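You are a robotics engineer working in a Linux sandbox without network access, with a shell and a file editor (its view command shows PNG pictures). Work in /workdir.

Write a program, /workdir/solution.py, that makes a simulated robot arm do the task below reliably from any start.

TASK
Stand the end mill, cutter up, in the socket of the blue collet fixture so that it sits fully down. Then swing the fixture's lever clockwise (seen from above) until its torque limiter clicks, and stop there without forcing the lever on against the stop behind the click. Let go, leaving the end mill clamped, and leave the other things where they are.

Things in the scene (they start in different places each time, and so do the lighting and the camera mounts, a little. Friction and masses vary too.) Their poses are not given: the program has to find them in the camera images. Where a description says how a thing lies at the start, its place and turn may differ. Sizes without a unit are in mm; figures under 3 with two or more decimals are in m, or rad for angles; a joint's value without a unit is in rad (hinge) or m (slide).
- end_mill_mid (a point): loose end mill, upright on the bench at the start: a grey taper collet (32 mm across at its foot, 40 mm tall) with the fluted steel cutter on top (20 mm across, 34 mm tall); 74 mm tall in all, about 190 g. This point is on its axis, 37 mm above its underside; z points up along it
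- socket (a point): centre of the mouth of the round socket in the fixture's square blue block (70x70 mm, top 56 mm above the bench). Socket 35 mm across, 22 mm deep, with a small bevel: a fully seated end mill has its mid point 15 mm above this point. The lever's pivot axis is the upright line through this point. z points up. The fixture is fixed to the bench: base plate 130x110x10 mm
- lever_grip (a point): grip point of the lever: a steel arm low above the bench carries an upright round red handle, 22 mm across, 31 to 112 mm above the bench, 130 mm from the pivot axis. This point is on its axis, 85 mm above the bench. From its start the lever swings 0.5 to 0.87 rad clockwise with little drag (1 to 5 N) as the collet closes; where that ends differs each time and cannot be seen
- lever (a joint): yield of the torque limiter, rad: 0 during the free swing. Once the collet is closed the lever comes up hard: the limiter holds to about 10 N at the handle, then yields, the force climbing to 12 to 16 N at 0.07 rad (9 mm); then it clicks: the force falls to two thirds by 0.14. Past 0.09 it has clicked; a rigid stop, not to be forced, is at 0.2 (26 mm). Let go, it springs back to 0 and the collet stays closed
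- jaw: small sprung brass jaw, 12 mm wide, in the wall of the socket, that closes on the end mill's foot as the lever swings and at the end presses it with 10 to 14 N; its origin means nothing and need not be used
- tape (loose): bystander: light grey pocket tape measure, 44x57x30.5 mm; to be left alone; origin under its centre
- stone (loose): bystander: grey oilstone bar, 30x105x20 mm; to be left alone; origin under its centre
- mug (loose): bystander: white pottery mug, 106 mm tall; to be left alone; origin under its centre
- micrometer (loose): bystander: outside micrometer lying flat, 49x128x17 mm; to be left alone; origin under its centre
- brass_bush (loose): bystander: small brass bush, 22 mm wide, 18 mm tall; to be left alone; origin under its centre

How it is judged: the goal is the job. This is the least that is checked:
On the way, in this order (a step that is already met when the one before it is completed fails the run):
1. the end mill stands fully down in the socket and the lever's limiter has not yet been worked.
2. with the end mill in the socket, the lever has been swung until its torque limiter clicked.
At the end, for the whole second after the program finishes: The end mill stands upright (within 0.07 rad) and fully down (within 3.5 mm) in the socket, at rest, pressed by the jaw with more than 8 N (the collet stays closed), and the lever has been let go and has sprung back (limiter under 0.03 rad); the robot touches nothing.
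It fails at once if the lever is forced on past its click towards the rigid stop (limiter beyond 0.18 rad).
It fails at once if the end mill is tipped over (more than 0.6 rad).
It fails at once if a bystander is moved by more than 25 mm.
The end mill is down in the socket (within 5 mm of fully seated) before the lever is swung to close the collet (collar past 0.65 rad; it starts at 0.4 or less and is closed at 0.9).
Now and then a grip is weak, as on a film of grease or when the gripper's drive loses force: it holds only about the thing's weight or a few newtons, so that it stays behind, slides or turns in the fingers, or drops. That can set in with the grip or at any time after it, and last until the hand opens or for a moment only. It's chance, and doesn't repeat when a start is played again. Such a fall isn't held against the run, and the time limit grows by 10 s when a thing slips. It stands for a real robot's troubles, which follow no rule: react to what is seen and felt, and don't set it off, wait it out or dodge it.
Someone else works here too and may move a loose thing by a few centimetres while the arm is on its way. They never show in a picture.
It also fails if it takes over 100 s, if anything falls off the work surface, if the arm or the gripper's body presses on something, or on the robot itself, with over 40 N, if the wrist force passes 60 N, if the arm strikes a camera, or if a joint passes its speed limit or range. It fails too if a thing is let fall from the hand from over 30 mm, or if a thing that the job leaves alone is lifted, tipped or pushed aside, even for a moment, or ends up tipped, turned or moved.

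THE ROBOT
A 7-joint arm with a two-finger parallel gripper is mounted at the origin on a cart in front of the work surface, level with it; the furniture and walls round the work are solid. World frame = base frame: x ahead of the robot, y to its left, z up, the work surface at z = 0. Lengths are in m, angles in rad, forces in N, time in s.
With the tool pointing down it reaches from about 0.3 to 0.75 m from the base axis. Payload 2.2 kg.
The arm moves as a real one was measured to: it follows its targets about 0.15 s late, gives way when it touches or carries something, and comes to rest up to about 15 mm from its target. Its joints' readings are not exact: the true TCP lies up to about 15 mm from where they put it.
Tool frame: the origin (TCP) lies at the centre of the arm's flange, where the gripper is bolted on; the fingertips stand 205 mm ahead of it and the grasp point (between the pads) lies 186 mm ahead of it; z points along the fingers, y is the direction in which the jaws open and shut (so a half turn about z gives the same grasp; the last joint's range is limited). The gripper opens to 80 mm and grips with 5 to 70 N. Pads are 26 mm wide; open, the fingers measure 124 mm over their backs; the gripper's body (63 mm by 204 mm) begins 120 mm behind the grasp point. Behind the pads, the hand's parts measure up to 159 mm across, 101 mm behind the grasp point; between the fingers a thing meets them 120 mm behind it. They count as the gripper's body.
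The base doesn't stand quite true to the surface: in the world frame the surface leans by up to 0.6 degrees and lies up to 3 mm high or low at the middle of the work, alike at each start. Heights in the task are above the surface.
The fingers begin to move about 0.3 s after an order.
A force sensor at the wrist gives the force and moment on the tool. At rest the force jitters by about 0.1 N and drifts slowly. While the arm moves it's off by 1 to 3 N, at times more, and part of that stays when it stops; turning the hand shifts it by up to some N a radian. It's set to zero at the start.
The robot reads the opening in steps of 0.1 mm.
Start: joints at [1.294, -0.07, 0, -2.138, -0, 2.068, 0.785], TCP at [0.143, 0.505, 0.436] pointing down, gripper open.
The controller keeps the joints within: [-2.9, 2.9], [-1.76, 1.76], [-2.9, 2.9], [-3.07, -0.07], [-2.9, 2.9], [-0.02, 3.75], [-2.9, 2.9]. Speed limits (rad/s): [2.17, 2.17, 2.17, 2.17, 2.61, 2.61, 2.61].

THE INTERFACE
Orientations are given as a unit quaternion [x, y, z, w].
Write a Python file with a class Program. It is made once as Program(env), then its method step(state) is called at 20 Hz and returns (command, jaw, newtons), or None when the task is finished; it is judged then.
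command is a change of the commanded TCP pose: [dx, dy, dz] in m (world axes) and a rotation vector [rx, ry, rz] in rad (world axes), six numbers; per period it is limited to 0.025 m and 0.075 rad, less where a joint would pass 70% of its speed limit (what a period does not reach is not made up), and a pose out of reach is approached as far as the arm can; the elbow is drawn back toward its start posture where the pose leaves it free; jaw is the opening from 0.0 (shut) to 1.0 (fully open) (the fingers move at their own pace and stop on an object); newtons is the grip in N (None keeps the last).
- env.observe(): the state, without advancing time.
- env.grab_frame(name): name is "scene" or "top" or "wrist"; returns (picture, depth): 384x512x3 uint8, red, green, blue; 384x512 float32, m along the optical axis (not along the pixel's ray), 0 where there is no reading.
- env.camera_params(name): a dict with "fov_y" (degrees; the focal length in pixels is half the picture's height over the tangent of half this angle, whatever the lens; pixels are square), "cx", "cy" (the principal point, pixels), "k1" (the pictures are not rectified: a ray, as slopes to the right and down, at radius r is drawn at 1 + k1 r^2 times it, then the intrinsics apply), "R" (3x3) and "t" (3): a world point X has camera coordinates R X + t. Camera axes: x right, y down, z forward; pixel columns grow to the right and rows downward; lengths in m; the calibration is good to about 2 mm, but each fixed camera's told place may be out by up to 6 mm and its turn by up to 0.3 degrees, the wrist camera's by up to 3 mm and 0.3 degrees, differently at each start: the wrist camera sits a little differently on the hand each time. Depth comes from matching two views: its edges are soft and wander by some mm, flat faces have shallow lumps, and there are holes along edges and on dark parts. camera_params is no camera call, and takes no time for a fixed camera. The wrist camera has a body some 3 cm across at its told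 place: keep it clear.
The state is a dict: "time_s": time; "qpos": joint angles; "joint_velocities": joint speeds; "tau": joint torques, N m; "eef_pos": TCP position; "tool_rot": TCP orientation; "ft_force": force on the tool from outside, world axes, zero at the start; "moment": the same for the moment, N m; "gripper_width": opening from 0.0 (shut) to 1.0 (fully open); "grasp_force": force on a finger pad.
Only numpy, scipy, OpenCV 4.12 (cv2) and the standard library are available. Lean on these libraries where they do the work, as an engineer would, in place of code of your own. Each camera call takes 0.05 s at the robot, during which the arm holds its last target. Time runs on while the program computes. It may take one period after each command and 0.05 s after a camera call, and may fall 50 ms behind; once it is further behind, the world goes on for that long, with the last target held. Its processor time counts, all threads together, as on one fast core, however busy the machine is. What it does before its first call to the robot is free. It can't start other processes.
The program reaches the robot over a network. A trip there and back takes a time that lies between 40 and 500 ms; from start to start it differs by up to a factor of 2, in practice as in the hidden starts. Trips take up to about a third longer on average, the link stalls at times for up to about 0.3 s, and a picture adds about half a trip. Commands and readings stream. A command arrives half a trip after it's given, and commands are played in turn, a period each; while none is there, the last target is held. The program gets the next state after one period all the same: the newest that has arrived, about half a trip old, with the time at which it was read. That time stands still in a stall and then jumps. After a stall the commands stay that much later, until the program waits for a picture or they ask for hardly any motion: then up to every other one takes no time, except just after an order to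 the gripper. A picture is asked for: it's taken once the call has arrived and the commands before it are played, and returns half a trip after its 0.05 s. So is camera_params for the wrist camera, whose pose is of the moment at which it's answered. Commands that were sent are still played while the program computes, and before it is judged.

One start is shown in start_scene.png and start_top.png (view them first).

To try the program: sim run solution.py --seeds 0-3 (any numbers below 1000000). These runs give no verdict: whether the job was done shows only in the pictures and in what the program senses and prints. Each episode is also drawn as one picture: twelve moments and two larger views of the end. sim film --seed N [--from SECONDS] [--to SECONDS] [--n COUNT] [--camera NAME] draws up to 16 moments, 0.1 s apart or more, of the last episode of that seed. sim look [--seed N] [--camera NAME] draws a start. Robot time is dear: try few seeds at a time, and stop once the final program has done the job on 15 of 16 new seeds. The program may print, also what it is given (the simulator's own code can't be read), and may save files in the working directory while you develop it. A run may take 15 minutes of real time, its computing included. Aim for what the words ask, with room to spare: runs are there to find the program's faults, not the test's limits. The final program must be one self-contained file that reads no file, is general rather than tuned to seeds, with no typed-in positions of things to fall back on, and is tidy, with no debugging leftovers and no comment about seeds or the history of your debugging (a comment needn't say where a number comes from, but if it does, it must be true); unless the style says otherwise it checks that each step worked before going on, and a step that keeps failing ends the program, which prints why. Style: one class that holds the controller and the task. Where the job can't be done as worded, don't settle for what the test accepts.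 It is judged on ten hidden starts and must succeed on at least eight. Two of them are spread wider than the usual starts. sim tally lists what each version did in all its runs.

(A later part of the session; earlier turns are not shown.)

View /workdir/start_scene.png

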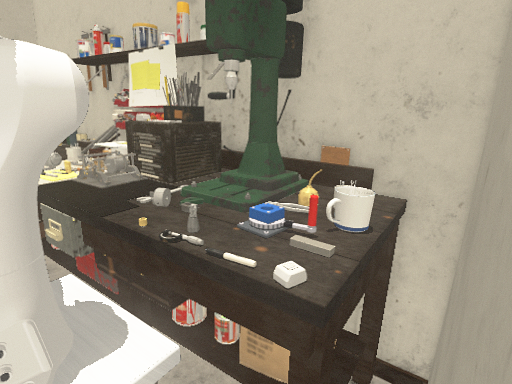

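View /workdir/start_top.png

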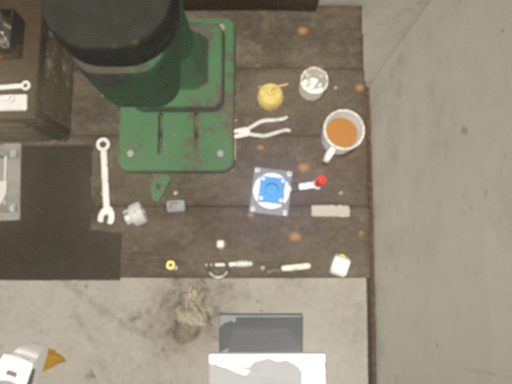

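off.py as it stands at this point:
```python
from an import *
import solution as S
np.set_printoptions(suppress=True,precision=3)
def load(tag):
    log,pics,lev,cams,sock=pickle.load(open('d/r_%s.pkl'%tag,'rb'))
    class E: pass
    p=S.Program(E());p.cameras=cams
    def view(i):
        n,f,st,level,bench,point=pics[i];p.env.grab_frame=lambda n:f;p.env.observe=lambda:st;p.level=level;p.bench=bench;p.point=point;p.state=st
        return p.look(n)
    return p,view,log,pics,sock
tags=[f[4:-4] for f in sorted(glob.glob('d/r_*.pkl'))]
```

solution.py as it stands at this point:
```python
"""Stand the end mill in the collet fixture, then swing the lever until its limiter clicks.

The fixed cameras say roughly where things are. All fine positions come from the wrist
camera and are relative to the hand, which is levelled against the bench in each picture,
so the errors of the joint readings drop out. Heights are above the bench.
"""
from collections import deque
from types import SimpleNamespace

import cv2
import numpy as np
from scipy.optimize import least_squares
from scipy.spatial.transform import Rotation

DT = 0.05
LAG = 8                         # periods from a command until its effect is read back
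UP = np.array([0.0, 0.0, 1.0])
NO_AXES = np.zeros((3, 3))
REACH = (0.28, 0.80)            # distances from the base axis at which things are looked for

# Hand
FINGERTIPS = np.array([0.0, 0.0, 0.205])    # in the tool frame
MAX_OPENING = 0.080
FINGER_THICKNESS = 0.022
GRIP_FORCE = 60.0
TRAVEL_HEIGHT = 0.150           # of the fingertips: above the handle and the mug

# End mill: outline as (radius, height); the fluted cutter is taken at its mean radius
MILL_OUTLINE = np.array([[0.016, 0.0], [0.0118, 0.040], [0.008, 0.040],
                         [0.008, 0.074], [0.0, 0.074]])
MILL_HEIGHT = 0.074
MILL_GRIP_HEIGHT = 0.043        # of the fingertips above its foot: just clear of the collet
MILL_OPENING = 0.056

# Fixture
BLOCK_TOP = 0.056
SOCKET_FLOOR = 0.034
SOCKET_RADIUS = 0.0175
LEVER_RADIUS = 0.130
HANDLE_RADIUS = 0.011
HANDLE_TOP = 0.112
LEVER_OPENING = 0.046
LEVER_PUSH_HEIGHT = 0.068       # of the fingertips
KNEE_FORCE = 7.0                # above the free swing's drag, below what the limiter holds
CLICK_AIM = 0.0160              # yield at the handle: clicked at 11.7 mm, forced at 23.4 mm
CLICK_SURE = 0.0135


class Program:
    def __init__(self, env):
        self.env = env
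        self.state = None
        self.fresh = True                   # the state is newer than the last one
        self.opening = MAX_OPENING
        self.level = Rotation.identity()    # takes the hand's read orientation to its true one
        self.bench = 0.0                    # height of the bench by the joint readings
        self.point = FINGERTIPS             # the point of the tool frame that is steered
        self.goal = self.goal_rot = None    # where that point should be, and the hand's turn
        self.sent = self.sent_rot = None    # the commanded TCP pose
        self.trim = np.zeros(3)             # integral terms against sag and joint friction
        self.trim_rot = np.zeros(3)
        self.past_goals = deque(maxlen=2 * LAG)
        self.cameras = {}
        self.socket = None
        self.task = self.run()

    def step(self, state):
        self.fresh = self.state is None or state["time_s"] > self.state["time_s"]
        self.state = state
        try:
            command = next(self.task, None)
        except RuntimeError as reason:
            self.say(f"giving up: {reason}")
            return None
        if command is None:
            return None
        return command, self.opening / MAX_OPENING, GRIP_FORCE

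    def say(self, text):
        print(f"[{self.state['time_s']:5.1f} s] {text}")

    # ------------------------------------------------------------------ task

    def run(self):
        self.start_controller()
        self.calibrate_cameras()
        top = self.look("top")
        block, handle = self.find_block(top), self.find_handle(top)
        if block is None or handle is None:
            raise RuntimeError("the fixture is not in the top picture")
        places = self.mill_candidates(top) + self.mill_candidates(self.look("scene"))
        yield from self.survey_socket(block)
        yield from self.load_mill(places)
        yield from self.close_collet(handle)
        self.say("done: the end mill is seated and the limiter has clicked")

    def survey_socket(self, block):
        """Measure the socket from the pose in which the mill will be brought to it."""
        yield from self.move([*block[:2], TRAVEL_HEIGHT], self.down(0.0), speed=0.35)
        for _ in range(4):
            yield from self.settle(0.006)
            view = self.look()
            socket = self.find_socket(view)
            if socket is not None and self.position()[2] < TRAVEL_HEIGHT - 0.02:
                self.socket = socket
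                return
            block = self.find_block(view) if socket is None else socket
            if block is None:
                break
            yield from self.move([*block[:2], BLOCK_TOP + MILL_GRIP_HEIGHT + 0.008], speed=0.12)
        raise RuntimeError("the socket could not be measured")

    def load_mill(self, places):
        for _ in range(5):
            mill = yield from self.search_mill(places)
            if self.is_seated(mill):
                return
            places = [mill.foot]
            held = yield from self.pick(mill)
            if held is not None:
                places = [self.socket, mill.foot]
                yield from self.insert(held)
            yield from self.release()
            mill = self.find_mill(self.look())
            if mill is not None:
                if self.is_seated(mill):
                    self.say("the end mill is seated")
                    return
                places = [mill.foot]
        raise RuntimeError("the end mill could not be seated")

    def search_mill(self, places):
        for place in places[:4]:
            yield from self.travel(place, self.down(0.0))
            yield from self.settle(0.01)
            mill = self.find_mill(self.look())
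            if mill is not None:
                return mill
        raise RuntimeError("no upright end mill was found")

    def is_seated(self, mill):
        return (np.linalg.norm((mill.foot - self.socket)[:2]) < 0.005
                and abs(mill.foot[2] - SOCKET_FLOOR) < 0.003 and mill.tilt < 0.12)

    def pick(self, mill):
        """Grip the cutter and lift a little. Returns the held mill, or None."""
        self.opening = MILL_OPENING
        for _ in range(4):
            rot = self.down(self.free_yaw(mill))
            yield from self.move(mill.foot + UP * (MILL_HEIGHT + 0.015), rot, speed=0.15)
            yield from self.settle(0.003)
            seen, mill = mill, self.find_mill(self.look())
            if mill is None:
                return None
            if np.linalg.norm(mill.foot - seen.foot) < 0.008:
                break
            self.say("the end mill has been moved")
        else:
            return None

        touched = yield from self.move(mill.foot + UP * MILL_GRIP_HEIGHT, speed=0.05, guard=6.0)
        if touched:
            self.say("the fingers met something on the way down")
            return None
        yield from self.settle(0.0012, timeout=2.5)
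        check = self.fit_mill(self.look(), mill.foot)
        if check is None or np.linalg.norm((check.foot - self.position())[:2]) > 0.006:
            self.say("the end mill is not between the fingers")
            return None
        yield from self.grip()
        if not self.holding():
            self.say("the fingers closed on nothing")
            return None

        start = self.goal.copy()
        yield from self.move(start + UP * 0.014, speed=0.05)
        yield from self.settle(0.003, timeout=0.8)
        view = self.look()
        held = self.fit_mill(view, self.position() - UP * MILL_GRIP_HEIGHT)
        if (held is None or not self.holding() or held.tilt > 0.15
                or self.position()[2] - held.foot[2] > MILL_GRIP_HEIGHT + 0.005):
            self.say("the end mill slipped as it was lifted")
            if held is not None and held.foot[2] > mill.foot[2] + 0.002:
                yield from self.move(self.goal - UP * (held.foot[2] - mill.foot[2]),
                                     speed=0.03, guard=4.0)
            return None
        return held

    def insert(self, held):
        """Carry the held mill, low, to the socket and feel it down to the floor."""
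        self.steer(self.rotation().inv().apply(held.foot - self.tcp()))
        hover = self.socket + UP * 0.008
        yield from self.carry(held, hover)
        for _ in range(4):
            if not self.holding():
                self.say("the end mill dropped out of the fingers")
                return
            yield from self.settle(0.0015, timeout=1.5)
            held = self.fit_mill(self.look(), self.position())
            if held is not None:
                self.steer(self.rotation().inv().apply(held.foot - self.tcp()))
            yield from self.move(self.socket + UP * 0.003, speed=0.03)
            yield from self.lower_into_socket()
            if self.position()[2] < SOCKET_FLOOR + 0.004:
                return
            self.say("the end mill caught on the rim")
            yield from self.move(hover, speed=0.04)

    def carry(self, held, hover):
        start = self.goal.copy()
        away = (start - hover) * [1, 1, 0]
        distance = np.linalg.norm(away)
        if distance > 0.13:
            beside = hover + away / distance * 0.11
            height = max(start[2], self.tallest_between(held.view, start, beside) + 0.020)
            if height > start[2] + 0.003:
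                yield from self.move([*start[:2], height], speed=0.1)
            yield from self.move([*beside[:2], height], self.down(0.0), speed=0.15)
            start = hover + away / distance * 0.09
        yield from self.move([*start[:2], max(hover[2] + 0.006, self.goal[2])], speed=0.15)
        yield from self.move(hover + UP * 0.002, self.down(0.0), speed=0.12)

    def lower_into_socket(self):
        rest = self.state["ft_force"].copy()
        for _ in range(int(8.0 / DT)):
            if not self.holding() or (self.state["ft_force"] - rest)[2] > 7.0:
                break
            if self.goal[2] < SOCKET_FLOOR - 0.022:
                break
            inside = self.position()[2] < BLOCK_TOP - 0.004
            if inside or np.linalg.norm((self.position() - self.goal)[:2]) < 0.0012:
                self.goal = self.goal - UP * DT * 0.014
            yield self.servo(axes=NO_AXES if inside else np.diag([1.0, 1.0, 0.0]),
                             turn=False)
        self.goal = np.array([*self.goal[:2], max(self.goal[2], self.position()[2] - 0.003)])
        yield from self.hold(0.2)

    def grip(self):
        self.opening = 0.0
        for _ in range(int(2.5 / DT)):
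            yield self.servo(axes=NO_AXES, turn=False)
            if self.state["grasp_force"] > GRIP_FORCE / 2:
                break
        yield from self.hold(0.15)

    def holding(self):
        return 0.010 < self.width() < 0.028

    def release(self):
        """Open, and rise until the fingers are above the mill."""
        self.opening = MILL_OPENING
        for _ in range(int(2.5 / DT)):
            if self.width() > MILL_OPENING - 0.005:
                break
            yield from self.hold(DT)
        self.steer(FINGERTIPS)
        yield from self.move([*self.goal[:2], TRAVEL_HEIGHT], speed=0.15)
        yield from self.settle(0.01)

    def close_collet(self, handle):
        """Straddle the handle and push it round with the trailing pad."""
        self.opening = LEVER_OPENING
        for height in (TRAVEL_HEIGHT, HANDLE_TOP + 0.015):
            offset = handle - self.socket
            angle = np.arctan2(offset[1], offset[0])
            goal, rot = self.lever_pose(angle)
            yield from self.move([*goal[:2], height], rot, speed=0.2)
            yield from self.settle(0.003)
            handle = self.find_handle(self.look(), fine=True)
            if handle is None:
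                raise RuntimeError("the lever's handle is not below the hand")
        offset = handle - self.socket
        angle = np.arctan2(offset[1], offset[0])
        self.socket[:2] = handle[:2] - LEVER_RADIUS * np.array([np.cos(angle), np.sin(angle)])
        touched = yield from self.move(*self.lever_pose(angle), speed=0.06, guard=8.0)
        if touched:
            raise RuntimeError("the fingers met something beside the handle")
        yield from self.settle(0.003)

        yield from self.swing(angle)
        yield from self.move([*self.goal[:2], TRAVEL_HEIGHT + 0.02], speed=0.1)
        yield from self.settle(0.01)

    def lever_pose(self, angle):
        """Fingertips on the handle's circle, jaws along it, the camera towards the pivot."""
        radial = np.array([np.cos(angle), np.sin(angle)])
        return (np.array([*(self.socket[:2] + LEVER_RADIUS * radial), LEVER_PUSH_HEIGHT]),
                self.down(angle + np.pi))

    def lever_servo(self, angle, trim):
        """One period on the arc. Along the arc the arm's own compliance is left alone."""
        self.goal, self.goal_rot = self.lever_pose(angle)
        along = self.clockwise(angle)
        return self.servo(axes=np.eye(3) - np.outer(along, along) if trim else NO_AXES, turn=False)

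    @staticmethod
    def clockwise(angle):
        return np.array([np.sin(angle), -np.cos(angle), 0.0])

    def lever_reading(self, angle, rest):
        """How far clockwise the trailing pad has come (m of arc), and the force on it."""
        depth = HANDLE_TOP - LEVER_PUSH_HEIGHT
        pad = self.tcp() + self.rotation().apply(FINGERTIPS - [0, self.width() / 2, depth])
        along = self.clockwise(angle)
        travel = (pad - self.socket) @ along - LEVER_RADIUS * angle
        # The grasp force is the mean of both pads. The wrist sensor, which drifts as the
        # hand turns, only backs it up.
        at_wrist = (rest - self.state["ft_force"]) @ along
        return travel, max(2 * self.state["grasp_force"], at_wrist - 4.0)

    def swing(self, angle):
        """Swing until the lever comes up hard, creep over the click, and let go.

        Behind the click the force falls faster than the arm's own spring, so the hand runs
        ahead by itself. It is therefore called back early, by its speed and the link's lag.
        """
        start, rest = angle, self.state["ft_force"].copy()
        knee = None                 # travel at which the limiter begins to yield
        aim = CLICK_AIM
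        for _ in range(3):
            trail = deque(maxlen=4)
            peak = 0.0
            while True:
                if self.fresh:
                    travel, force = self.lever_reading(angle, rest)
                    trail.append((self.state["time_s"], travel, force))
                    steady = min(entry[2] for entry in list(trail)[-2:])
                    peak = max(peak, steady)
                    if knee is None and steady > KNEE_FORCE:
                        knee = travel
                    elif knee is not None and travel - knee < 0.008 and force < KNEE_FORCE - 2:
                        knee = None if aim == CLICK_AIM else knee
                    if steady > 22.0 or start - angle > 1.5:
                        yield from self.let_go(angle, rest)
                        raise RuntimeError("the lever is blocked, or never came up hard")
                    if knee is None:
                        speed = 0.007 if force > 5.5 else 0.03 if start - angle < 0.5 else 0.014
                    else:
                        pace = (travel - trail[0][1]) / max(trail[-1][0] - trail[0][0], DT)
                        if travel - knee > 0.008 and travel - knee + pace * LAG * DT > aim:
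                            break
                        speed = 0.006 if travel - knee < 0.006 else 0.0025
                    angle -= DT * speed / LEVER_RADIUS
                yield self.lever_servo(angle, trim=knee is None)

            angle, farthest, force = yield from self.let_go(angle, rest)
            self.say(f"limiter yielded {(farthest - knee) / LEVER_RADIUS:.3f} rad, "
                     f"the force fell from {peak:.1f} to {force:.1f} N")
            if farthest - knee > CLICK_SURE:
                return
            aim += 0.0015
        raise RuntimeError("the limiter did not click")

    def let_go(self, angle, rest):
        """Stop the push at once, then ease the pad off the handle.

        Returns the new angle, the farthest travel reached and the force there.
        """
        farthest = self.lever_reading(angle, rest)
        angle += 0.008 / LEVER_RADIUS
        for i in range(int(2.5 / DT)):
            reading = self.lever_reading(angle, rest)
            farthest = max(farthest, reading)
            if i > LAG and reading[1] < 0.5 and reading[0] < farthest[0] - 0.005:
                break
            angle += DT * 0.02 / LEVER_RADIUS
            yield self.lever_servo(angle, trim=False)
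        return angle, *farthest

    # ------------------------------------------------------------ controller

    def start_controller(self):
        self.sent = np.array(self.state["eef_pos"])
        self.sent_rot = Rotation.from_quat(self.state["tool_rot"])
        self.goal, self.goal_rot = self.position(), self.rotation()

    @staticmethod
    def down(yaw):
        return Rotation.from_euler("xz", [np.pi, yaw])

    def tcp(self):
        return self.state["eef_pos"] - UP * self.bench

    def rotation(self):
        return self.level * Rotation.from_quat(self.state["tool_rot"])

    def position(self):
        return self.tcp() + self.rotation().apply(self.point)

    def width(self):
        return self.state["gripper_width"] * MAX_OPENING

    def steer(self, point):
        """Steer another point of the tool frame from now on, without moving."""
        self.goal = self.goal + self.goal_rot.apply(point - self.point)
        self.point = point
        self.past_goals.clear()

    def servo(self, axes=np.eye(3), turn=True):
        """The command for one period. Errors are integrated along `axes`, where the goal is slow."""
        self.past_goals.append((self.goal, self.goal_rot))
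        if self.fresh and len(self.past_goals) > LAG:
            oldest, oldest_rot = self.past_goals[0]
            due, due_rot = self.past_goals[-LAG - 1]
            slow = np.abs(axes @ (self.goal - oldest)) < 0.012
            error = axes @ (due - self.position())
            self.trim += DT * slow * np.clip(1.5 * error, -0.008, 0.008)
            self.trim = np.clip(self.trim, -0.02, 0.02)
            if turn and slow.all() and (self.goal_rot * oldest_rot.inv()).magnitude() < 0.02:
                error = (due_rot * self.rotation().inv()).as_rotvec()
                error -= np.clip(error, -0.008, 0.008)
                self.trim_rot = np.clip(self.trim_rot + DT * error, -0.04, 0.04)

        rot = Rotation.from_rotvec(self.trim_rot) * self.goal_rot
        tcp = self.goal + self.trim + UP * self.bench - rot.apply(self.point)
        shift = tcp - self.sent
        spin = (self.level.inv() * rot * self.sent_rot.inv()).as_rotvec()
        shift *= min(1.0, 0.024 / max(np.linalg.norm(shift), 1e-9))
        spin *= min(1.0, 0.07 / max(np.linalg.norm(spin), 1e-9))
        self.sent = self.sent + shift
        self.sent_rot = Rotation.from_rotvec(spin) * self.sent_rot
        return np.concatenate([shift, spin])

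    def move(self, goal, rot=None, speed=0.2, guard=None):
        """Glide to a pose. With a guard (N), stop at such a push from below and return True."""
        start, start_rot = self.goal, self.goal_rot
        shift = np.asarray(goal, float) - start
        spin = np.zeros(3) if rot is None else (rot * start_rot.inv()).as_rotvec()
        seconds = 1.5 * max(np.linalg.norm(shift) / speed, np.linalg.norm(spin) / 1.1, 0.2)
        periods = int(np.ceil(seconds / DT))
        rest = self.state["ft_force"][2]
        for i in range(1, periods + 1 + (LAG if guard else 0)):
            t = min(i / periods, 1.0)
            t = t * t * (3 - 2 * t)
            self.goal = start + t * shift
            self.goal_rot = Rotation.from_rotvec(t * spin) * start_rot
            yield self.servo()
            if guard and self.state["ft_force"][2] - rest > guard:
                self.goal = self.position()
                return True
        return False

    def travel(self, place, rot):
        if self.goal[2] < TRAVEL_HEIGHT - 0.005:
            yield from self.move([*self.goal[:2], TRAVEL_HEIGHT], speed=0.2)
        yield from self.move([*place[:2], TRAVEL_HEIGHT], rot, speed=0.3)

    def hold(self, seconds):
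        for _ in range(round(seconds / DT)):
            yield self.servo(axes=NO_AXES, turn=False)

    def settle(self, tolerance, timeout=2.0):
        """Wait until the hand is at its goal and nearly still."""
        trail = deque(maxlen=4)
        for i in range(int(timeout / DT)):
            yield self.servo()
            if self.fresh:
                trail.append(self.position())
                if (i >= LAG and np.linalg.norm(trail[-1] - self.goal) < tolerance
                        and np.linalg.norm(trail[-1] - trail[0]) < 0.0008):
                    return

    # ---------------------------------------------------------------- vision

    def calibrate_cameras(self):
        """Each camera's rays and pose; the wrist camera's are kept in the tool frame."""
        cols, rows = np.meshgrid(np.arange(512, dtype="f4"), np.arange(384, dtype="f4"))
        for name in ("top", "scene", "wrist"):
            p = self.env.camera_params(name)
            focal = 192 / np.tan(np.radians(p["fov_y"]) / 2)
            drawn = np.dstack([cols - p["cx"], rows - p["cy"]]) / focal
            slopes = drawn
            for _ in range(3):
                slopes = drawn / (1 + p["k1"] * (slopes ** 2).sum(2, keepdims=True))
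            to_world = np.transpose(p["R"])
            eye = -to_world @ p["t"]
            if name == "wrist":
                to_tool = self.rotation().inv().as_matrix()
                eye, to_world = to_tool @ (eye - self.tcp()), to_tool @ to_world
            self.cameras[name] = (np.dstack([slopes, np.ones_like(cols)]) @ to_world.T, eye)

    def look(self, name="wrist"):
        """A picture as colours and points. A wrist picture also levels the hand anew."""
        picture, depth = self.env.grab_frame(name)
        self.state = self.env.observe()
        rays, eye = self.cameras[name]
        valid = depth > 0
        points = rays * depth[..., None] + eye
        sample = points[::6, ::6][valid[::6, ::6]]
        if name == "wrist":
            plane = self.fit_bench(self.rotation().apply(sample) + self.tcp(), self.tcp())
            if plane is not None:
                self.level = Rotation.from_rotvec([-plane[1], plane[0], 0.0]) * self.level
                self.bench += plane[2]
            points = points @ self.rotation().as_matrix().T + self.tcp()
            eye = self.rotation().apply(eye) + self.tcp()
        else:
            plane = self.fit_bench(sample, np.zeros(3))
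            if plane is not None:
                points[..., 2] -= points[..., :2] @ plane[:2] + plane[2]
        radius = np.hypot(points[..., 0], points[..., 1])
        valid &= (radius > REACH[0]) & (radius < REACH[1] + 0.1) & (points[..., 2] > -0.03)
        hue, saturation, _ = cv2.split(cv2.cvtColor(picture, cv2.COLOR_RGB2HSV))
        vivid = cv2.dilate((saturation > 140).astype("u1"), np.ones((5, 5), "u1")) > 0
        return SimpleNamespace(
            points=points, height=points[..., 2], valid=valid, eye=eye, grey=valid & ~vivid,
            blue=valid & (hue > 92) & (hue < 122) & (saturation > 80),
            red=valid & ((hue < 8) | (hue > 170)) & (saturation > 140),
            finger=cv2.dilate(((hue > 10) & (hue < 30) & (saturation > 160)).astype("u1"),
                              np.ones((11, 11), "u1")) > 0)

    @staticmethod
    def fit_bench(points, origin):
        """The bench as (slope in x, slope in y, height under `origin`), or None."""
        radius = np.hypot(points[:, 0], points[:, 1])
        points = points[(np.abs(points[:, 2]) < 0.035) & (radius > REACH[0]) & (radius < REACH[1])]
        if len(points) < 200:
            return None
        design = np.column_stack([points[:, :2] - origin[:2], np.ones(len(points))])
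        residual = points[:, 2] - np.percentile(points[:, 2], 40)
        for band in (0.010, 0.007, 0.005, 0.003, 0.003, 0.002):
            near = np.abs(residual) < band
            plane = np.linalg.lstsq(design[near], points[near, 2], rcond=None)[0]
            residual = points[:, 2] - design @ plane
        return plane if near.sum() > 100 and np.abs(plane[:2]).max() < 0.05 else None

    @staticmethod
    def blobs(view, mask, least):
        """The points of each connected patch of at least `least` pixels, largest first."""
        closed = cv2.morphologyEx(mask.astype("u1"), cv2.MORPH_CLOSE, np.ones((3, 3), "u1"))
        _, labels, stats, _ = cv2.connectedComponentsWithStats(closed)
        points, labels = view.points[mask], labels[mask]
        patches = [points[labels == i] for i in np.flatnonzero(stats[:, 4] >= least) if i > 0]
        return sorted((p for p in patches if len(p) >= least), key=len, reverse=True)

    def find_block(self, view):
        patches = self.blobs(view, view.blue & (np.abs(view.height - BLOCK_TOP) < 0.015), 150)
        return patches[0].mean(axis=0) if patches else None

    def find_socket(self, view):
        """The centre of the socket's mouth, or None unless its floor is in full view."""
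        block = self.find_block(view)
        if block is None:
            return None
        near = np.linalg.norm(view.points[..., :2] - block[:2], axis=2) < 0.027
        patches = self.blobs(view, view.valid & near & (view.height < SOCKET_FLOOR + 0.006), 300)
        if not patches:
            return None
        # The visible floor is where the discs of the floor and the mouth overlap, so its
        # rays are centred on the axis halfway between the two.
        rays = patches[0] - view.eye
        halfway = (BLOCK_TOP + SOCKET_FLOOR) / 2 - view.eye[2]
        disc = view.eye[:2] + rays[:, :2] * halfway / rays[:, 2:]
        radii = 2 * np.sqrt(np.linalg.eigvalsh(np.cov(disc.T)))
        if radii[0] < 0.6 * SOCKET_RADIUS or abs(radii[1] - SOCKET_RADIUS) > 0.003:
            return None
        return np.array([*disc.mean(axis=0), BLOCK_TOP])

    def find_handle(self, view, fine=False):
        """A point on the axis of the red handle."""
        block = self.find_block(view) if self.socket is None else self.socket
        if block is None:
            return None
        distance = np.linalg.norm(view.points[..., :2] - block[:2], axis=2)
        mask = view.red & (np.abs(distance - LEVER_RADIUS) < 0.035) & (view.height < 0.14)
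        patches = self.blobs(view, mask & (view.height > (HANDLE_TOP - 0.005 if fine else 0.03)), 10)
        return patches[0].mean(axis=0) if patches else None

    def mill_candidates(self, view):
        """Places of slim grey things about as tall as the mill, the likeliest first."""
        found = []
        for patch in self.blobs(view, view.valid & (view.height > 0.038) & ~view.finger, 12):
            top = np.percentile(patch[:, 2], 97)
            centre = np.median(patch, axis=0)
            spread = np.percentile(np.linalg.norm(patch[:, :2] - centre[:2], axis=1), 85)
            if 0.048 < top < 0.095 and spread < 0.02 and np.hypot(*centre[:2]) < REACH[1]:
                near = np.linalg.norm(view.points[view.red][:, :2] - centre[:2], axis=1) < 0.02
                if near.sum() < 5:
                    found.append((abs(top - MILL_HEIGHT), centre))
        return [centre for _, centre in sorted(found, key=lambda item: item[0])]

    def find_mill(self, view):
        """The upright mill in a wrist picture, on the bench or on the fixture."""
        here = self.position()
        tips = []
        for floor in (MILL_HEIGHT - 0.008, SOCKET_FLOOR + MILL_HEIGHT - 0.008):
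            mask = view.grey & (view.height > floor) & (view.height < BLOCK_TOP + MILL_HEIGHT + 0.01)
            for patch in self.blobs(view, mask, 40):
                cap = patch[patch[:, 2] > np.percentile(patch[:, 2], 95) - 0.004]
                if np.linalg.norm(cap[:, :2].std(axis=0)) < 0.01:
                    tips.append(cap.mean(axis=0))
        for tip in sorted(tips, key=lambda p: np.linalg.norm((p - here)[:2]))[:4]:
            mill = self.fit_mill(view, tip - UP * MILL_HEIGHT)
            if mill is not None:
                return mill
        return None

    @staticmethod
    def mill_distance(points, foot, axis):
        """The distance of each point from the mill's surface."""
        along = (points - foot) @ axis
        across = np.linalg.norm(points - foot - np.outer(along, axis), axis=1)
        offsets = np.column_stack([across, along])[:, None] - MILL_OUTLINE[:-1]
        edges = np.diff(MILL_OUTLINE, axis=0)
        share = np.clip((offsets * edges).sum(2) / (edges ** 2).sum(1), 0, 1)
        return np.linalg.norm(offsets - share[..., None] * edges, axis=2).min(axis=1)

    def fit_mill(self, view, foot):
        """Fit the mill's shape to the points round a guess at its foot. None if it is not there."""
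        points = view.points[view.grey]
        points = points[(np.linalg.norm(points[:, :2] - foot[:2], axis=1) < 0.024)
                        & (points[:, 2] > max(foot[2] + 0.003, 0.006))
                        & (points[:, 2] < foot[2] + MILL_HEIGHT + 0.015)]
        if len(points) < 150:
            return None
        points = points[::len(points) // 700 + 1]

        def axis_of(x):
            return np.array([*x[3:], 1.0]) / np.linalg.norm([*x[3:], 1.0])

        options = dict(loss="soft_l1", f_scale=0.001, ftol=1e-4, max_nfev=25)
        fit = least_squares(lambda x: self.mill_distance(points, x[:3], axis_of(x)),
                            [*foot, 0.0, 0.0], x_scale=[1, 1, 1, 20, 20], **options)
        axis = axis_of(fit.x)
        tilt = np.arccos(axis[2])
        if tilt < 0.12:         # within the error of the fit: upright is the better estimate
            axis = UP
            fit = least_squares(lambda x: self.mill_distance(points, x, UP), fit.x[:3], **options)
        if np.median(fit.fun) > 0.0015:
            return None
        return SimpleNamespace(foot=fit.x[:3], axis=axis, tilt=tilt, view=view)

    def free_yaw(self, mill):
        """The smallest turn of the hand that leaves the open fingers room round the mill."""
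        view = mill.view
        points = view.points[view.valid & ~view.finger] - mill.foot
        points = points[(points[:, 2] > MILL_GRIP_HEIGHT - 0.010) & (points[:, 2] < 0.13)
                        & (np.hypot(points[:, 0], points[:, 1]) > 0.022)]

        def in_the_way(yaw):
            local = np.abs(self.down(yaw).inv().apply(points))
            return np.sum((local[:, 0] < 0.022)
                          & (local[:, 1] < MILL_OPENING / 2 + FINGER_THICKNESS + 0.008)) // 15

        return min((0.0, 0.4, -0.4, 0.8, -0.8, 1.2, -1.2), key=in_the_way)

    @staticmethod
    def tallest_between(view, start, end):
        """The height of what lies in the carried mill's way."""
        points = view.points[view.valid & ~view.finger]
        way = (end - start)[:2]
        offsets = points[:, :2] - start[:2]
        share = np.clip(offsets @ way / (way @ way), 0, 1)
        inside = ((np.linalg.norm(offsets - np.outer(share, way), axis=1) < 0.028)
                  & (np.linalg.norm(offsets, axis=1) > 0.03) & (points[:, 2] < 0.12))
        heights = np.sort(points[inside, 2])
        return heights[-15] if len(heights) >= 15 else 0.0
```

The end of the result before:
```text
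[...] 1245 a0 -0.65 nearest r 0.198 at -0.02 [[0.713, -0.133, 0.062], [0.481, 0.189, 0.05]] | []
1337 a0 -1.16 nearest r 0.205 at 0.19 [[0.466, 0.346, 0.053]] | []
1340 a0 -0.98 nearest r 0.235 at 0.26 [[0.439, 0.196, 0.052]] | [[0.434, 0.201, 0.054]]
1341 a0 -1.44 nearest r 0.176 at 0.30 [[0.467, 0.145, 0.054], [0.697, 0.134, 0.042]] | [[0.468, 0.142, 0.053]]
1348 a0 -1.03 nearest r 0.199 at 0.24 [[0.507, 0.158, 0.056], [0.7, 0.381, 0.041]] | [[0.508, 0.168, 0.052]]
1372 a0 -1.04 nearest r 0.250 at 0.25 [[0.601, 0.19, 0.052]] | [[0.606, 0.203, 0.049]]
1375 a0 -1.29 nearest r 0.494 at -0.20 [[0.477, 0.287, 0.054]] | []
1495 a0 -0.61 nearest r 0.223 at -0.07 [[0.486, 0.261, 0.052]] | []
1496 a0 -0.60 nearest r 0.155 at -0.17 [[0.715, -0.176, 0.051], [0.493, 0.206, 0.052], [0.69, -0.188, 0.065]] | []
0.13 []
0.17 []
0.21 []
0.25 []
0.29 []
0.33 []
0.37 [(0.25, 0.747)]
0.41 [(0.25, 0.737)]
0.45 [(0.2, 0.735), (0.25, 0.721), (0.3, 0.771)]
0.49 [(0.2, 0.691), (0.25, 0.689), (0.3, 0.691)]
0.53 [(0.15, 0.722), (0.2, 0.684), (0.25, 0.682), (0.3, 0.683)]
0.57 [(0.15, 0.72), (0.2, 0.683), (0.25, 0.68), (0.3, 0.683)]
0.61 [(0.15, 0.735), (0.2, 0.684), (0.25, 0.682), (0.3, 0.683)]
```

```bash
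cd /workdir; python3 - <<'E'
s=open('solution.py').read()
def between(a,b,new):
    global s
    i=s.index(a);j=s.index(b,i);s=s[:i]+new+s[j:]
def rep(a,b):
    global s
    assert a in s,a
    s=s.replace(a,b)
rep("MILL_GRIP_HEIGHT = 0.043 ","MILL_GRIP_HEIGHT = 0.045 ")
rep("MILL_OPENING = 0.056\n","""MILL_OPENING = 0.056
TIPPED = 0.6                    # tilt beyond which it counts as lying
LEAN = 0.7                      # of the hand when it takes a lying mill
""")
rep("LEVER_OPENING = 0.046\n","""LEVER_OPENING = 0.042
LEVER_PUSH_RADIUS = 0.125       # keeps the fingers inside the circle that the handle sweeps
""")
rep("        self.socket = None\n        self.task","        self.socket = None\n        self.socket_levelling = None        # level and bench as they were at the socket\n        self.task")
between("    def survey_socket","    def grip(self)",'''    def survey_socket(self, block):
        """Measure the socket from the pose in which the mill will be brought to it."""
        yield from self.move([*block[:2], TRAVEL_HEIGHT], self.down(0.0), speed=0.35)
        for _ in range(4):
            yield from self.settle(0.008)
            view = self.look()
            socket = self.find_socket(view)
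            if socket is not None and self.position()[2] < TRAVEL_HEIGHT - 0.02:
                self.socket, self.socket_levelling = socket, (self.level, self.bench)
                return
            block = self.find_block(view) if socket is None else socket
            if block is None:
                break
            yield from self.move([*block[:2], BLOCK_TOP + MILL_GRIP_HEIGHT + 0.008], speed=0.12)
        raise RuntimeError("the socket could not be measured")

    def load_mill(self, places):
        mill = yield from self.search_mill(places)
        clear_spot = mill.foot
        for _ in range(6):
            if mill.tilt > TIPPED:
                yield from self.stand_up(mill, clear_spot)
            else:
                held = yield from self.pick(mill)
                if held is not None and (yield from self.carry(held)):
                    yield from self.insert()
                yield from self.release()
            mill = self.find_mill(self.look(), maybe_lying=True)
            if mill is None:
                places = [(self.socket + clear_spot) / 2, self.socket, clear_spot]
                mill = yield from self.search_mill(places, maybe_lying=True)
            if self.is_seated(mill):
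                self.say("the end mill is seated")
                return
        raise RuntimeError("the end mill could not be seated")

    def search_mill(self, places, maybe_lying=False):
        for place in places[:5]:
            # The wrist camera leads the fingers, so the hand can stay a little short.
            yield from self.travel(place - [0.025, 0.0, 0.0], self.down(0.0))
            yield from self.settle(0.012)
            mill = self.find_mill(self.look(), maybe_lying)
            if mill is not None:
                return mill
        raise RuntimeError("the end mill was not found")

    def is_seated(self, mill):
        return (np.linalg.norm((mill.foot - self.socket)[:2]) < 0.006
                and abs(mill.foot[2] - SOCKET_FLOOR) < 0.003 and mill.tilt < 0.15)

    def pick(self, mill):
        """Grip the cutter and lift a little. Returns the held mill, or None."""
        self.opening = MILL_OPENING
        for _ in range(4):
            rot = self.down(self.grip_yaw(mill))
            above = mill.cutter + UP * (MILL_HEIGHT / 2 - 0.005)
            if np.linalg.norm((above - self.goal)[:2]) > 0.06:
                yield from self.travel(above, rot)
            yield from self.move(above, rot, speed=0.15)
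            yield from self.settle(0.004)
            seen, mill = mill, self.find_mill(self.look())
            if mill is None:
                return None
            if np.linalg.norm(mill.foot - seen.foot) < 0.008:
                break
            self.say("the end mill has been moved")
        else:
            return None

        goal = [*mill.cutter[:2], mill.foot[2] + MILL_GRIP_HEIGHT]
        if (yield from self.move(goal, speed=0.05, stop=self.pushed(6.0))):
            self.say("the fingers met something on the way down")
            return None
        yield from self.settle(0.0025, timeout=1.5)
        mill = self.fit_mill(self.look(), mill.foot, mill.axis)
        if mill is None or np.linalg.norm((mill.cutter - self.position())[:2]) > 0.006:
            self.say("the end mill is not between the fingers")
            return None
        yield from self.grip()
        if not self.holding():
            self.say("the fingers closed on nothing")
            return None

        yield from self.move(self.goal + UP * 0.016, speed=0.05)
        self.steer(FINGERTIPS + [0.0, 0.0, MILL_GRIP_HEIGHT])
        return (yield from self.check_grip(mill.foot[2]))

    def check_grip(self, ground):
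        """Look at the held mill and steer by its foot. If it has slipped, put it down."""
        yield from self.settle(0.012, timeout=1.0)
        held = self.locate_held()
        if (held is not None and self.gripping() and held.tilt < 0.15
                and self.point[2] < FINGERTIPS[2] + MILL_GRIP_HEIGHT + 0.006):
            return held
        self.say("the end mill has slipped in the fingers")
        yield from self.put_down(ground)
        return None

    def locate_held(self):
        held = self.fit_mill(self.look(), self.position())
        if held is not None:
            self.steer(self.rotation().inv().apply(held.foot - self.tcp()))
        return held

    def put_down(self, ground):
        if self.holding() and self.position()[2] > ground + 0.001:
            yield from self.move([*self.goal[:2], ground - 0.004], speed=0.03, stop=self.pushed(5.0))

    def carry(self, held):
        """Bring the mill over the socket, keeping it low. Returns whether it got there."""
        away = (self.goal - self.socket) * [1, 1, 0]
        distance = np.linalg.norm(away)
        if distance > 0.14:
            beside = self.socket + away / distance * 0.11
            height = max(self.goal[2], self.tallest_between(held.view, self.goal, beside) + 0.018)
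            if height > self.goal[2] + 0.005:
                yield from self.move([*self.goal[:2], height], speed=0.1)
                yield from self.settle(0.008, timeout=0.8)
            yield from self.move([*beside[:2], height], self.down(0.0), speed=0.13,
                                 stop=lambda: not self.gripping())
            if (yield from self.check_grip(0.0)) is None:
                return False
        self.level, self.bench = self.socket_levelling
        beside = self.goal.copy()
        yield from self.move([*beside[:2], max(BLOCK_TOP + 0.014, beside[2])], speed=0.15)
        struck = self.pushed(7.0)
        if (yield from self.move(self.socket + UP * 0.009, self.down(0.0), speed=0.13,
                                 stop=lambda: struck() or not self.holding())):
            self.say("the end mill slipped on the way over the fixture")
            if self.holding():
                yield from self.move([*beside[:2], self.goal[2]], speed=0.08)
                self.locate_held()
                yield from self.put_down(0.0 if distance > 0.06 else BLOCK_TOP)
            return False
        return True

    def insert(self):
        """Feel the mill down to the socket's floor. Should it catch, try a little to one side."""
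        for offset in ([0, 0, 0], [0, 0, 0], [1, 0, 0], [-1, 0, 0], [0, 1, 0], [0, -1, 0]):
            yield from self.settle(0.003, timeout=1.0)
            if self.holding():
                self.locate_held()
                target = self.socket + 0.003 * np.array(offset)
                self.goal = np.array([*target[:2], min(self.goal[2], BLOCK_TOP + 0.003)])
                yield from self.lower_into_socket()
            if not self.holding():
                self.say("the end mill dropped out of the fingers")
                return
            if self.position()[2] < SOCKET_FLOOR + 0.004:
                return
            self.say("the end mill caught on the rim")
            yield from self.move(self.socket + UP * 0.009, speed=0.04)
        raise RuntimeError("the end mill does not go into the socket")

    def lower_into_socket(self):
        """Go down while the foot is over the socket, until it is pushed back."""
        rest = self.state["ft_force"][2]
        for i in range(int(8.0 / DT)):
            if (not self.holding() or self.state["ft_force"][2] - rest > 6.0
                    or self.goal[2] < SOCKET_FLOOR - 0.022):
                break
            inside = self.position()[2] < BLOCK_TOP - 0.004
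            aligned = np.linalg.norm((self.position() - self.goal)[:2]) < 0.0012 + 0.0003 * i * DT
            if self.fresh and (inside or aligned):
                self.goal = self.goal - UP * DT * 0.014
            yield self.servo(axes=NO_AXES if inside else np.diag([1.0, 1.0, 0.0]), turn=False)
        self.goal = np.array([*self.goal[:2], max(self.goal[2], self.position()[2] - 0.004)])
        yield from self.hold(0.2)

    def stand_up(self, mill, spot):
        """Take a fallen mill by its cutter with the hand leaning, and set it on its foot."""
        self.say("the end mill is lying on the bench: standing it up")
        self.opening = LEVER_OPENING
        heading = np.arctan2(mill.axis[1], mill.axis[0])
        yaw = (heading + 1.3) % np.pi - 1.3
        side = np.sign(np.cos(heading - yaw))       # +1: the cutter points along the tool's x
        rot = self.down(yaw, side * LEAN)
        ahead = rot.apply(UP)
        yield from self.travel(mill.cutter, self.down(yaw))
        yield from self.move(mill.cutter - 0.05 * ahead, rot, speed=0.15)
        yield from self.settle(0.004, timeout=1.5)
        mill = self.fit_mill(self.look(), mill.foot, mill.axis) or mill
        goal = [*(mill.foot + 0.054 * mill.axis)[:2], 0.011]
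        if not (yield from self.move(goal, speed=0.05, stop=self.pushed(7.0))):
            yield from self.settle(0.002, timeout=1.2)
        yield from self.grip()

        foot = self.rotation().inv().apply(mill.foot - self.tcp())
        axis = self.rotation().inv().apply(mill.axis)
        yield from self.move(self.goal + UP * 0.10, speed=0.15)
        if self.holding():
            # Lean across the line of reach, where the wrist has most room.
            bearing = np.arctan2(spot[1], spot[0])
            rot = self.down(bearing + np.copysign(np.pi / 2, yaw - bearing), side * (LEAN - np.pi / 2))
            rot = Rotation.align_vectors([UP], [rot.apply(axis)])[0] * rot
            yield from self.move([*spot[:2], 0.11], rot, speed=0.2)
            self.steer(foot)
            yield from self.move([*spot[:2], 0.02], speed=0.1)
            yield from self.move([*spot[:2], -0.02], speed=0.035, stop=self.pushed(5.0))
        yield from self.open_fingers()
        yield from self.move(self.goal - 0.03 * self.goal_rot.apply(UP) + UP * 0.05, speed=0.15)
        yield from self.travel(spot, self.down(0.0))
        yield from self.settle(0.012)

''')
between("    def holding(self)","    def close_collet",'''    def holding(self):
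        return 0.008 < self.width() < 0.028

    def gripping(self):
        return self.holding() and self.state["grasp_force"] > 0.6 * GRIP_FORCE

    def open_fingers(self):
        self.opening = MILL_OPENING
        for _ in range(int(2.5 / DT)):
            if self.width() > MILL_OPENING - 0.010:
                break
            yield from self.hold(DT)
        self.steer(FINGERTIPS)

    def release(self):
        """Open, and rise until the fingers are above the mill."""
        yield from self.open_fingers()
        yield from self.move([*self.goal[:2], TRAVEL_HEIGHT], speed=0.15)
        yield from self.settle(0.012)

''')
rep("""        touched = yield from self.move(*self.lever_pose(angle), speed=0.06, guard=8.0)
        if touched:
""","""        if (yield from self.move(*self.lever_pose(angle), speed=0.06, stop=self.pushed(8.0))):
""")
rep("self.socket[:2] + LEVER_RADIUS * radial","self.socket[:2] + LEVER_PUSH_RADIUS * radial")
rep("            yield from self.settle(0.003)\n            handle","            yield from self.settle(0.006)\n            handle")
between("    def swing(self","    def let_go",'''    def swing(self, angle):
        """Push the lever over its click and let go. Try again if the push fell short."""
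        rest = self.state["ft_force"].copy()
        surely_free = angle - 0.5
        for attempt in range(3):
            aim = CLICK_AIM + 0.0015 * attempt
            angle, knee, peak = yield from self.push(angle, rest, surely_free, aim)
            angle, farthest, force = yield from self.let_go(angle, rest)
            if knee is None or peak > BLOCKED_FORCE:
                raise RuntimeError("the lever is blocked, or never came up hard")
            self.say(f"the limiter yielded {(farthest - knee) / LEVER_RADIUS:.3f} rad "
                     f"and the force fell from {peak:.1f} to {force:.1f} N")
            if farthest - knee > CLICK_SURE and force < 0.95 * peak:
                return
            surely_free = np.inf if attempt else surely_free + 0.3
        raise RuntimeError("the limiter did not click")

    def push(self, angle, rest, surely_free, aim):
        """Swing until the lever comes up hard (the knee), then creep `aim` further.

        Behind the click the force falls about as fast as the arm's own spring, so the hand
        runs ahead by itself. The push therefore ends early, by its pace and the link's lag.
        Returns the commanded angle, the travel at the knee and the highest force.
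        """
        last_angle = angle - 1.5
        trail = deque(maxlen=4)
        knee, peak, previous = None, 0.0, 0.0
        while angle > last_angle and peak <= BLOCKED_FORCE:
            if self.fresh:
                now = self.state["time_s"]
                travel, force = self.lever_reading(angle, rest)
                trail.append((now, travel))
                low, high = sorted((force, previous))
                previous, peak = force, max(peak, low)
                if knee is None and low > KNEE_FORCE:
                    knee, peak = travel, low
                elif knee is not None and travel - knee < 0.008 and high < DRAG_FORCE:
                    knee = None
                if knee is None:
                    speed = 0.007 if force > DRAG_FORCE else 0.03 if angle > surely_free else 0.014
                else:
                    yielded = travel - knee
                    pace = (travel - trail[0][1]) / max(now - trail[0][0], DT)
                    if yielded > 0.008 and (yielded + pace * LAG * DT > aim or high < 0.78 * peak):
                        break
                    speed = 0.006 if yielded < 0.006 else 0.0025
                angle -= DT * speed / LEVER_RADIUS
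            yield self.lever_servo(angle, trim=knee is None)
        return angle, knee, peak

''')
rep("            surely_free = np.inf if attempt else surely_free + 0.3\n","            surely_free = angle\n")
rep("KNEE_FORCE = 7.0                # above the free swing's drag, below what the limiter holds\n","""DRAG_FORCE = 5.5                # more than the free swing takes
KNEE_FORCE = 7.0                # less than the limiter holds
BLOCKED_FORCE = 22.0            # more than the click takes
""")
rep('''    def down(yaw):
        return Rotation.from_euler("xz", [np.pi, yaw])''','''    def down(yaw, lean=0.0):
        """The hand pointing down, its flange leaning towards the tool's x."""
        return Rotation.from_euler("xyz", [np.pi, lean, yaw])''')
between("    def move(self","    def travel",'''    def move(self, goal, rot=None, speed=0.2, stop=None):
        """Glide to a pose. Returns True if `stop` came true, and halts there."""
        start, start_rot = self.goal, self.goal_rot
        shift = np.asarray(goal, float) - start
        spin = np.zeros(3) if rot is None else (rot * start_rot.inv()).as_rotvec()
        seconds = 1.5 * max(np.linalg.norm(shift) / speed, np.linalg.norm(spin) / 1.1, 0.2)
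        periods = int(np.ceil(seconds / DT))
        for i in range(1, periods + 1 + (LAG if stop else 0)):
            t = min(i / periods, 1.0)
            t = t * t * (3 - 2 * t)
            self.goal = start + t * shift
            self.goal_rot = Rotation.from_rotvec(t * spin) * start_rot
            yield self.servo()
            if stop and stop():
                self.goal = self.position()
                return True
        return False

    def pushed(self, limit):
        """A test for the wrist force having changed by `limit` newtons from now."""
        rest = self.state["ft_force"].copy()
        return lambda: np.linalg.norm(self.state["ft_force"] - rest) > limit

''')
rep("""        return SimpleNamespace(
            points=points, height=points[..., 2], valid=valid, eye=eye, grey=valid & ~vivid,
            blue=valid & (hue > 92) & (hue < 122) & (saturation > 80),
            red=valid & ((hue < 8) | (hue > 170)) & (saturation > 140),
            finger=cv2.dilate(((hue > 10) & (hue < 30) & (saturation > 160)).astype("u1"),
                              np.ones((11, 11), "u1")) > 0)
""","""        return SimpleNamespace(
            points=points, height=points[..., 2], valid=valid, eye=eye, blue=valid & blue,
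            grey=valid & ~self.grow(blue | (saturation > 140), 5),
            red=valid & ((hue < 8) | (hue > 170)) & (saturation > 140),
            finger=self.grow((hue > 10) & (hue < 30) & (saturation > 160), 11))

    @staticmethod
    def grow(mask, size):
        return cv2.dilate(mask.astype("u1"), np.ones((size, size), "u1")) > 0
""")
rep("""        vivid = cv2.dilate((saturation > 140).astype("u1"), np.ones((5, 5), "u1")) > 0
""","""        blue = (hue > 92) & (hue < 122) & (saturation > 80)
""")
between("    def mill_candidates","    @staticmethod\n    def mill_distance",'''    def mill_candidates(self, view):
        """Places of things about as tall as the mill: slim ones that stand alone come first."""
        raised = view.valid & (view.height > 0.038) & ~view.finger
        tall = view.points[raised & (view.height > MILL_HEIGHT + 0.010)][:, :2]
        found = []
        for patch in self.blobs(view, raised & ~view.blue & ~self.grow(view.red, 5), 10):
            top = np.percentile(patch[:, 2], 97)
            centre = np.median(patch, axis=0)
            spread = np.percentile(np.linalg.norm(patch[:, :2] - centre[:2], axis=1), 85)
            if 0.048 < top < 0.095 and spread < 0.06 and np.hypot(*centre[:2]) < REACH[1]:
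                crowded = np.sum(np.linalg.norm(tall - centre[:2], axis=1) < 0.06) > 10
                found.append(((crowded, spread > 0.02, abs(top - MILL_HEIGHT)), centre))
        return [centre for _, centre in sorted(found, key=lambda item: item[0])]

    def find_mill(self, view, maybe_lying=False):
        """The mill in a wrist picture: on its foot, on the bench or the fixture, or else lying."""
        here = self.position()
        tips = []
        for floor in (MILL_HEIGHT - 0.008, SOCKET_FLOOR + MILL_HEIGHT - 0.008):
            mask = view.grey & (view.height > floor) & (view.height < BLOCK_TOP + MILL_HEIGHT + 0.01)
            for patch in self.blobs(view, mask, 40):
                cap = patch[patch[:, 2] > np.percentile(patch[:, 2], 95) - 0.004]
                if np.linalg.norm(cap[:, :2].std(axis=0)) < 0.01:
                    tips.append(cap.mean(axis=0))
        for tip in sorted(tips, key=lambda p: np.linalg.norm((p - here)[:2]))[:4]:
            mill = self.fit_mill(view, tip - UP * MILL_HEIGHT)
            if mill is not None:
                return mill
        return self.find_lying_mill(view) if maybe_lying else None

    def find_lying_mill(self, view):
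        off_fixture = np.linalg.norm(view.points[..., :2] - self.socket[:2], axis=2) > 0.056
        for patch in self.blobs(view, view.grey & off_fixture & (view.height > 0.014), 200):
            centre = patch[:, :2].mean(axis=0)
            direction = np.linalg.eigh(np.cov(patch[:, :2].T))[1][:, 1]
            along = (patch[:, :2] - centre) @ direction
            if along @ patch[:, 2] > 0:     # the thick end is the foot
                direction, along = -direction, -along
            first, last = np.percentile(along, [1, 99])
            top = np.percentile(patch[:, 2], 98)
            if abs(last - first - MILL_HEIGHT) < 0.015 and 0.026 < top < 0.045:
                foot = np.array([*(centre + first * direction), top - MILL_OUTLINE[0, 0]])
                mill = self.fit_mill(view, foot, np.array([*direction, 0.0]))
                if mill is not None:
                    return mill
        return None

''')
between("    def fit_mill","    @staticmethod\n    def tallest_between",'''    def fit_mill(self, view, foot, axis=UP):
        """Fit the mill's shape to the points round a guess at its pose. None if it is not there."""
        points = view.points[view.grey & (view.height > 0.006)]
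        along = (points - foot) @ axis
        across = np.linalg.norm(points - foot - np.outer(along, axis), axis=1)
        points = points[(across < 0.024) & (along > 0.003) & (along < MILL_HEIGHT + 0.015)]
        if len(points) < 150:
            return None
        points = points[::len(points) // 700 + 1]
        sideways = np.linalg.svd(axis[None])[2][1:]

        def axis_of(x):
            tilted = axis + x[3:] @ sideways
            return tilted / np.linalg.norm(tilted)

        options = dict(loss="soft_l1", f_scale=0.001, ftol=1e-4, max_nfev=25)
        fit = least_squares(lambda x: self.mill_distance(points, x[:3], axis_of(x)),
                            [*foot, 0.0, 0.0], x_scale=[1, 1, 1, 20, 20], **options)
        axis = axis_of(fit.x)
        tilt = np.arccos(axis[2])
        if tilt < 0.12:         # within the error of the fit: upright is the better estimate
            axis = UP
            fit = least_squares(lambda x: self.mill_distance(points, x, UP), fit.x[:3], **options)
        foot = fit.x[:3]
        if np.median(fit.fun) > 0.0015 or np.ptp(points @ axis) < 0.035 or foot[2] < -0.008:
            return None
        return SimpleNamespace(foot=foot, axis=axis, tilt=tilt, cutter=foot + 0.057 * axis, view=view)

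    def grip_yaw(self, mill):
        """The smallest turn of the hand that leaves the open fingers room round the mill."""
        if mill.tilt > 0.15:    # it leans: close the jaws along the lean, which rights it
            return np.arctan2(mill.axis[1], mill.axis[0]) % np.pi - np.pi / 2
        view = mill.view
        points = view.points[view.valid & ~view.finger] - mill.foot
        points = points[(points[:, 2] > MILL_GRIP_HEIGHT - 0.010) & (points[:, 2] < 0.13)
                        & (np.hypot(points[:, 0], points[:, 1]) > 0.022)]

        def in_the_way(yaw):
            local = np.abs(points @ self.down(yaw).as_matrix())
            return np.sum((local[:, 0] < 0.022)
                          & (local[:, 1] < MILL_OPENING / 2 + FINGER_THICKNESS + 0.008)) // 15

        return min((0.0, 0.4, -0.4, 0.8, -0.8, 1.2, -1.2), key=in_the_way)

''')
open('solution.py','w').write(s)
E
cat > o2.py <<'E'
from off import *
for t in tags:
    p,view,log,pics,sock=load(t);v=view(0)
    print(t,[c.round(3).tolist() for c in p.mill_candidates(v)],'|',[c.round(3).tolist() for c in p.mill_candidates(view(1))])
    p.socket=sock;o=[]
    for i in range(2,len(pics)):
        m=p.find_mill(view(i),True);o.append('-' if m is None else '%s %.2f'%((m.foot*1e3).round().astype(int),m.tilt))
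    print('    ',o)
E
python3 o2.py
```

```text
1244 [[0.513, 0.157, 0.052], [0.604, 0.026, 0.047], [0.588, -0.02, 0.046], [0.747, -0.146, 0.058], [0.536, 0.357, 0.053], [0.653, -0.021, 0.047]] | [[0.514, 0.152, 0.054], [0.523, 0.34, 0.047]]
     ['[629 -66  11] 1.46', '[629 -64  11] 1.46', '[514 155   0] 0.02', '[515 156   0] 0.03', '[514 155   0] 0.04', '[519 156   6] 0.04', '[621  -6  66] 0.06', '[619  -8  34] 0.03', '[622  -8  34] 0.01', '[623  -8  34] 0.01']
1245 [[0.713, -0.133, 0.062], [0.481, 0.189, 0.05], [0.522, -0.041, 0.05], [0.543, 0.025, 0.048], [0.526, 0.366, 0.051], [0.573, -0.032, 0.043]] | [[0.49, 0.181, 0.051], [0.521, 0.341, 0.047]]
     ['[490 184   0] 0.04', '[490 183   0] 0.04', '-', '[489 184  -1] 0.01', '[490 184   0] 0.03', '[490 185   0] 0.02', '[494 188   6] 0.03', '[551 -10  65] 0.06', '[546 -12  33] 0.01', '[547 -15  34] 0.02', '[547 -15  34] 0.00']
1337 [[0.466, 0.346, 0.053], [0.522, 0.069, 0.046], [0.681, -0.136, 0.06], [0.534, 0.359, 0.054], [0.559, 0.011, 0.047]] | [[0.458, 0.352, 0.05], [0.517, 0.346, 0.046]]
     ['[ 665 -135   -2] 0.05', '[570 -14  11] 1.45', '[477 338  -2] 0.02', '[478 338  -2] 0.04', '[478 339  -1] 0.05', '[482 340   6] 0.06', '[544  44  66] 0.04', '[545  38  34] 0.03', '[550  36  34] 0.00', '[550  37  34] 0.01']
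1340 [[0.439, 0.196, 0.052], [0.724, -0.177, 0.063], [0.526, 0.351, 0.051], [0.512, -0.015, 0.046]] | [[0.434, 0.201, 0.054], [0.522, 0.346, 0.048]]
     ['[564 -67  11] 1.45', '[670 168  15] 1.45', '[428 225  -1] 0.02', '[427 226  -1] 0.02', '[428 226  -1] 0.03', '[428 226  11] 0.04', '[532 -18  65] 0.06', '[530 -22  33] 0.01', '[530 -21  33] 0.00', '[ 697 -198   15] 0.39']
1341 [[0.467, 0.145, 0.054], [0.729, -0.2, 0.057], [0.528, 0.358, 0.055], [0.622, -0.047, 0.046], [0.697, 0.134, 0.042]] | [[0.468, 0.142, 0.053], [0.514, 0.342, 0.047]]
     ['[653 -99  11] 1.45', '[ 730 -206   -6] 0.36', '[478 143  -1] 0.01', '[478 143  -1] 0.02', '[478 143  -1] 0.02', '[483 145   5] 0.04', '[645 -42  65] 0.06', '[643 -44  33] 0.00', '[643 -43  33] 0.01', '[644 -42  33] 0.01']
1348 [[0.507, 0.158, 0.056], [0.7, 0.381, 0.041], [0.755, -0.187, 0.062], [0.531, 0.356, 0.05], [0.586, -0.044, 0.046]] | [[0.508, 0.168, 0.052], [0.52, 0.347, 0.048]]
     ['[515 166  -1] 0.05', '[ 735 -188   -1] 0.23', '[513 167  -1] 0.01', '[514 168  -1] 0.01', '[514 167  -1] 0.04', '[517 168   7] 0.05', '[608 -31  65] 0.06', '[605 -33  33] 0.03', '[604 -30  33] 0.02', '[604 -30  34] 0.02']
1372 [[0.601, 0.19, 0.052], [0.529, 0.357, 0.052], [0.534, -0.014, 0.046], [0.732, -0.191, 0.064]] | [[0.606, 0.203, 0.049], [0.522, 0.351, 0.047]]
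     ['[610 195   0] 0.03', '[574 -53  11] 1.45', '[608 197  -1] 0.01', '[608 197   0] 0.02', '[608 198  -1] 0.02', '[613 198   6] 0.03', '[545  -3  67] 0.03', '[546  -7  33] 0.02', '[548  -6  33] 0.02', '[547  -5  33] 0.00']
1375 [[0.477, 0.287, 0.054], [0.505, 0.041, 0.045], [0.502, -0.014, 0.047], [0.532, 0.356, 0.056], [0.752, -0.161, 0.062], [0.566, 0.024, 0.045]] | [[0.498, 0.324, 0.05]]
     ['[548 -43  11] 1.46', '[549 -45  11] 1.45', '[477 284  -2] 0.03', '[478 286  -1] 0.04', '[477 286  -1] 0.05', '[483 288   5] 0.07', '[532  16  66] 0.06', '[534  11  33] 0.02', '[533  10  33] 0.01', '[532  10  33] 0.01']
1495 [[0.486, 0.261, 0.052], [0.552, 0.055, 0.046], [0.707, -0.134, 0.069], [0.521, -0.0, 0.046], [0.524, 0.355, 0.053]] | []
     ['[577  -6  11] 1.45', '[577  -6  11] 1.44', '[505 278  -1] 0.00', '[503 280  -1] 0.02', '[502 280   0] 0.02', '[501 280   0] 0.05', '[502 277  -1] 0.03', '[503 278  -1] 0.03', '[502 279  -1] 0.02', '[501 279   0] 0.02', '[502 280  12] 0.04', '[578  -5  11] 1.45', '[578  -8  11] 1.45', '[577  -7  11] 1.45', '[521 115  17] 1.68']
1496 [[0.493, 0.206, 0.052], [0.537, -0.047, 0.051], [0.751, -0.155, 0.048], [0.533, 0.36, 0.051], [0.715, -0.176, 0.051], [0.69, -0.188, 0.065]] | [[0.482, 0.207, 0.055], [0.51, 0.346, 0.046]]
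     ['[ 612 -104   11] 1.44', '[ 612 -105   11] 1.45', '-', '[469 194  -1] 0.02', '[469 194  -1] 0.04', '[469 194  -1] 0.03', '[474 195   6] 0.04', '[ 611 -104   11] 1.44', '[ 611 -104   11] 1.45', '[ 611 -104   11] 1.45', '[524  15  17] 1.70']
```

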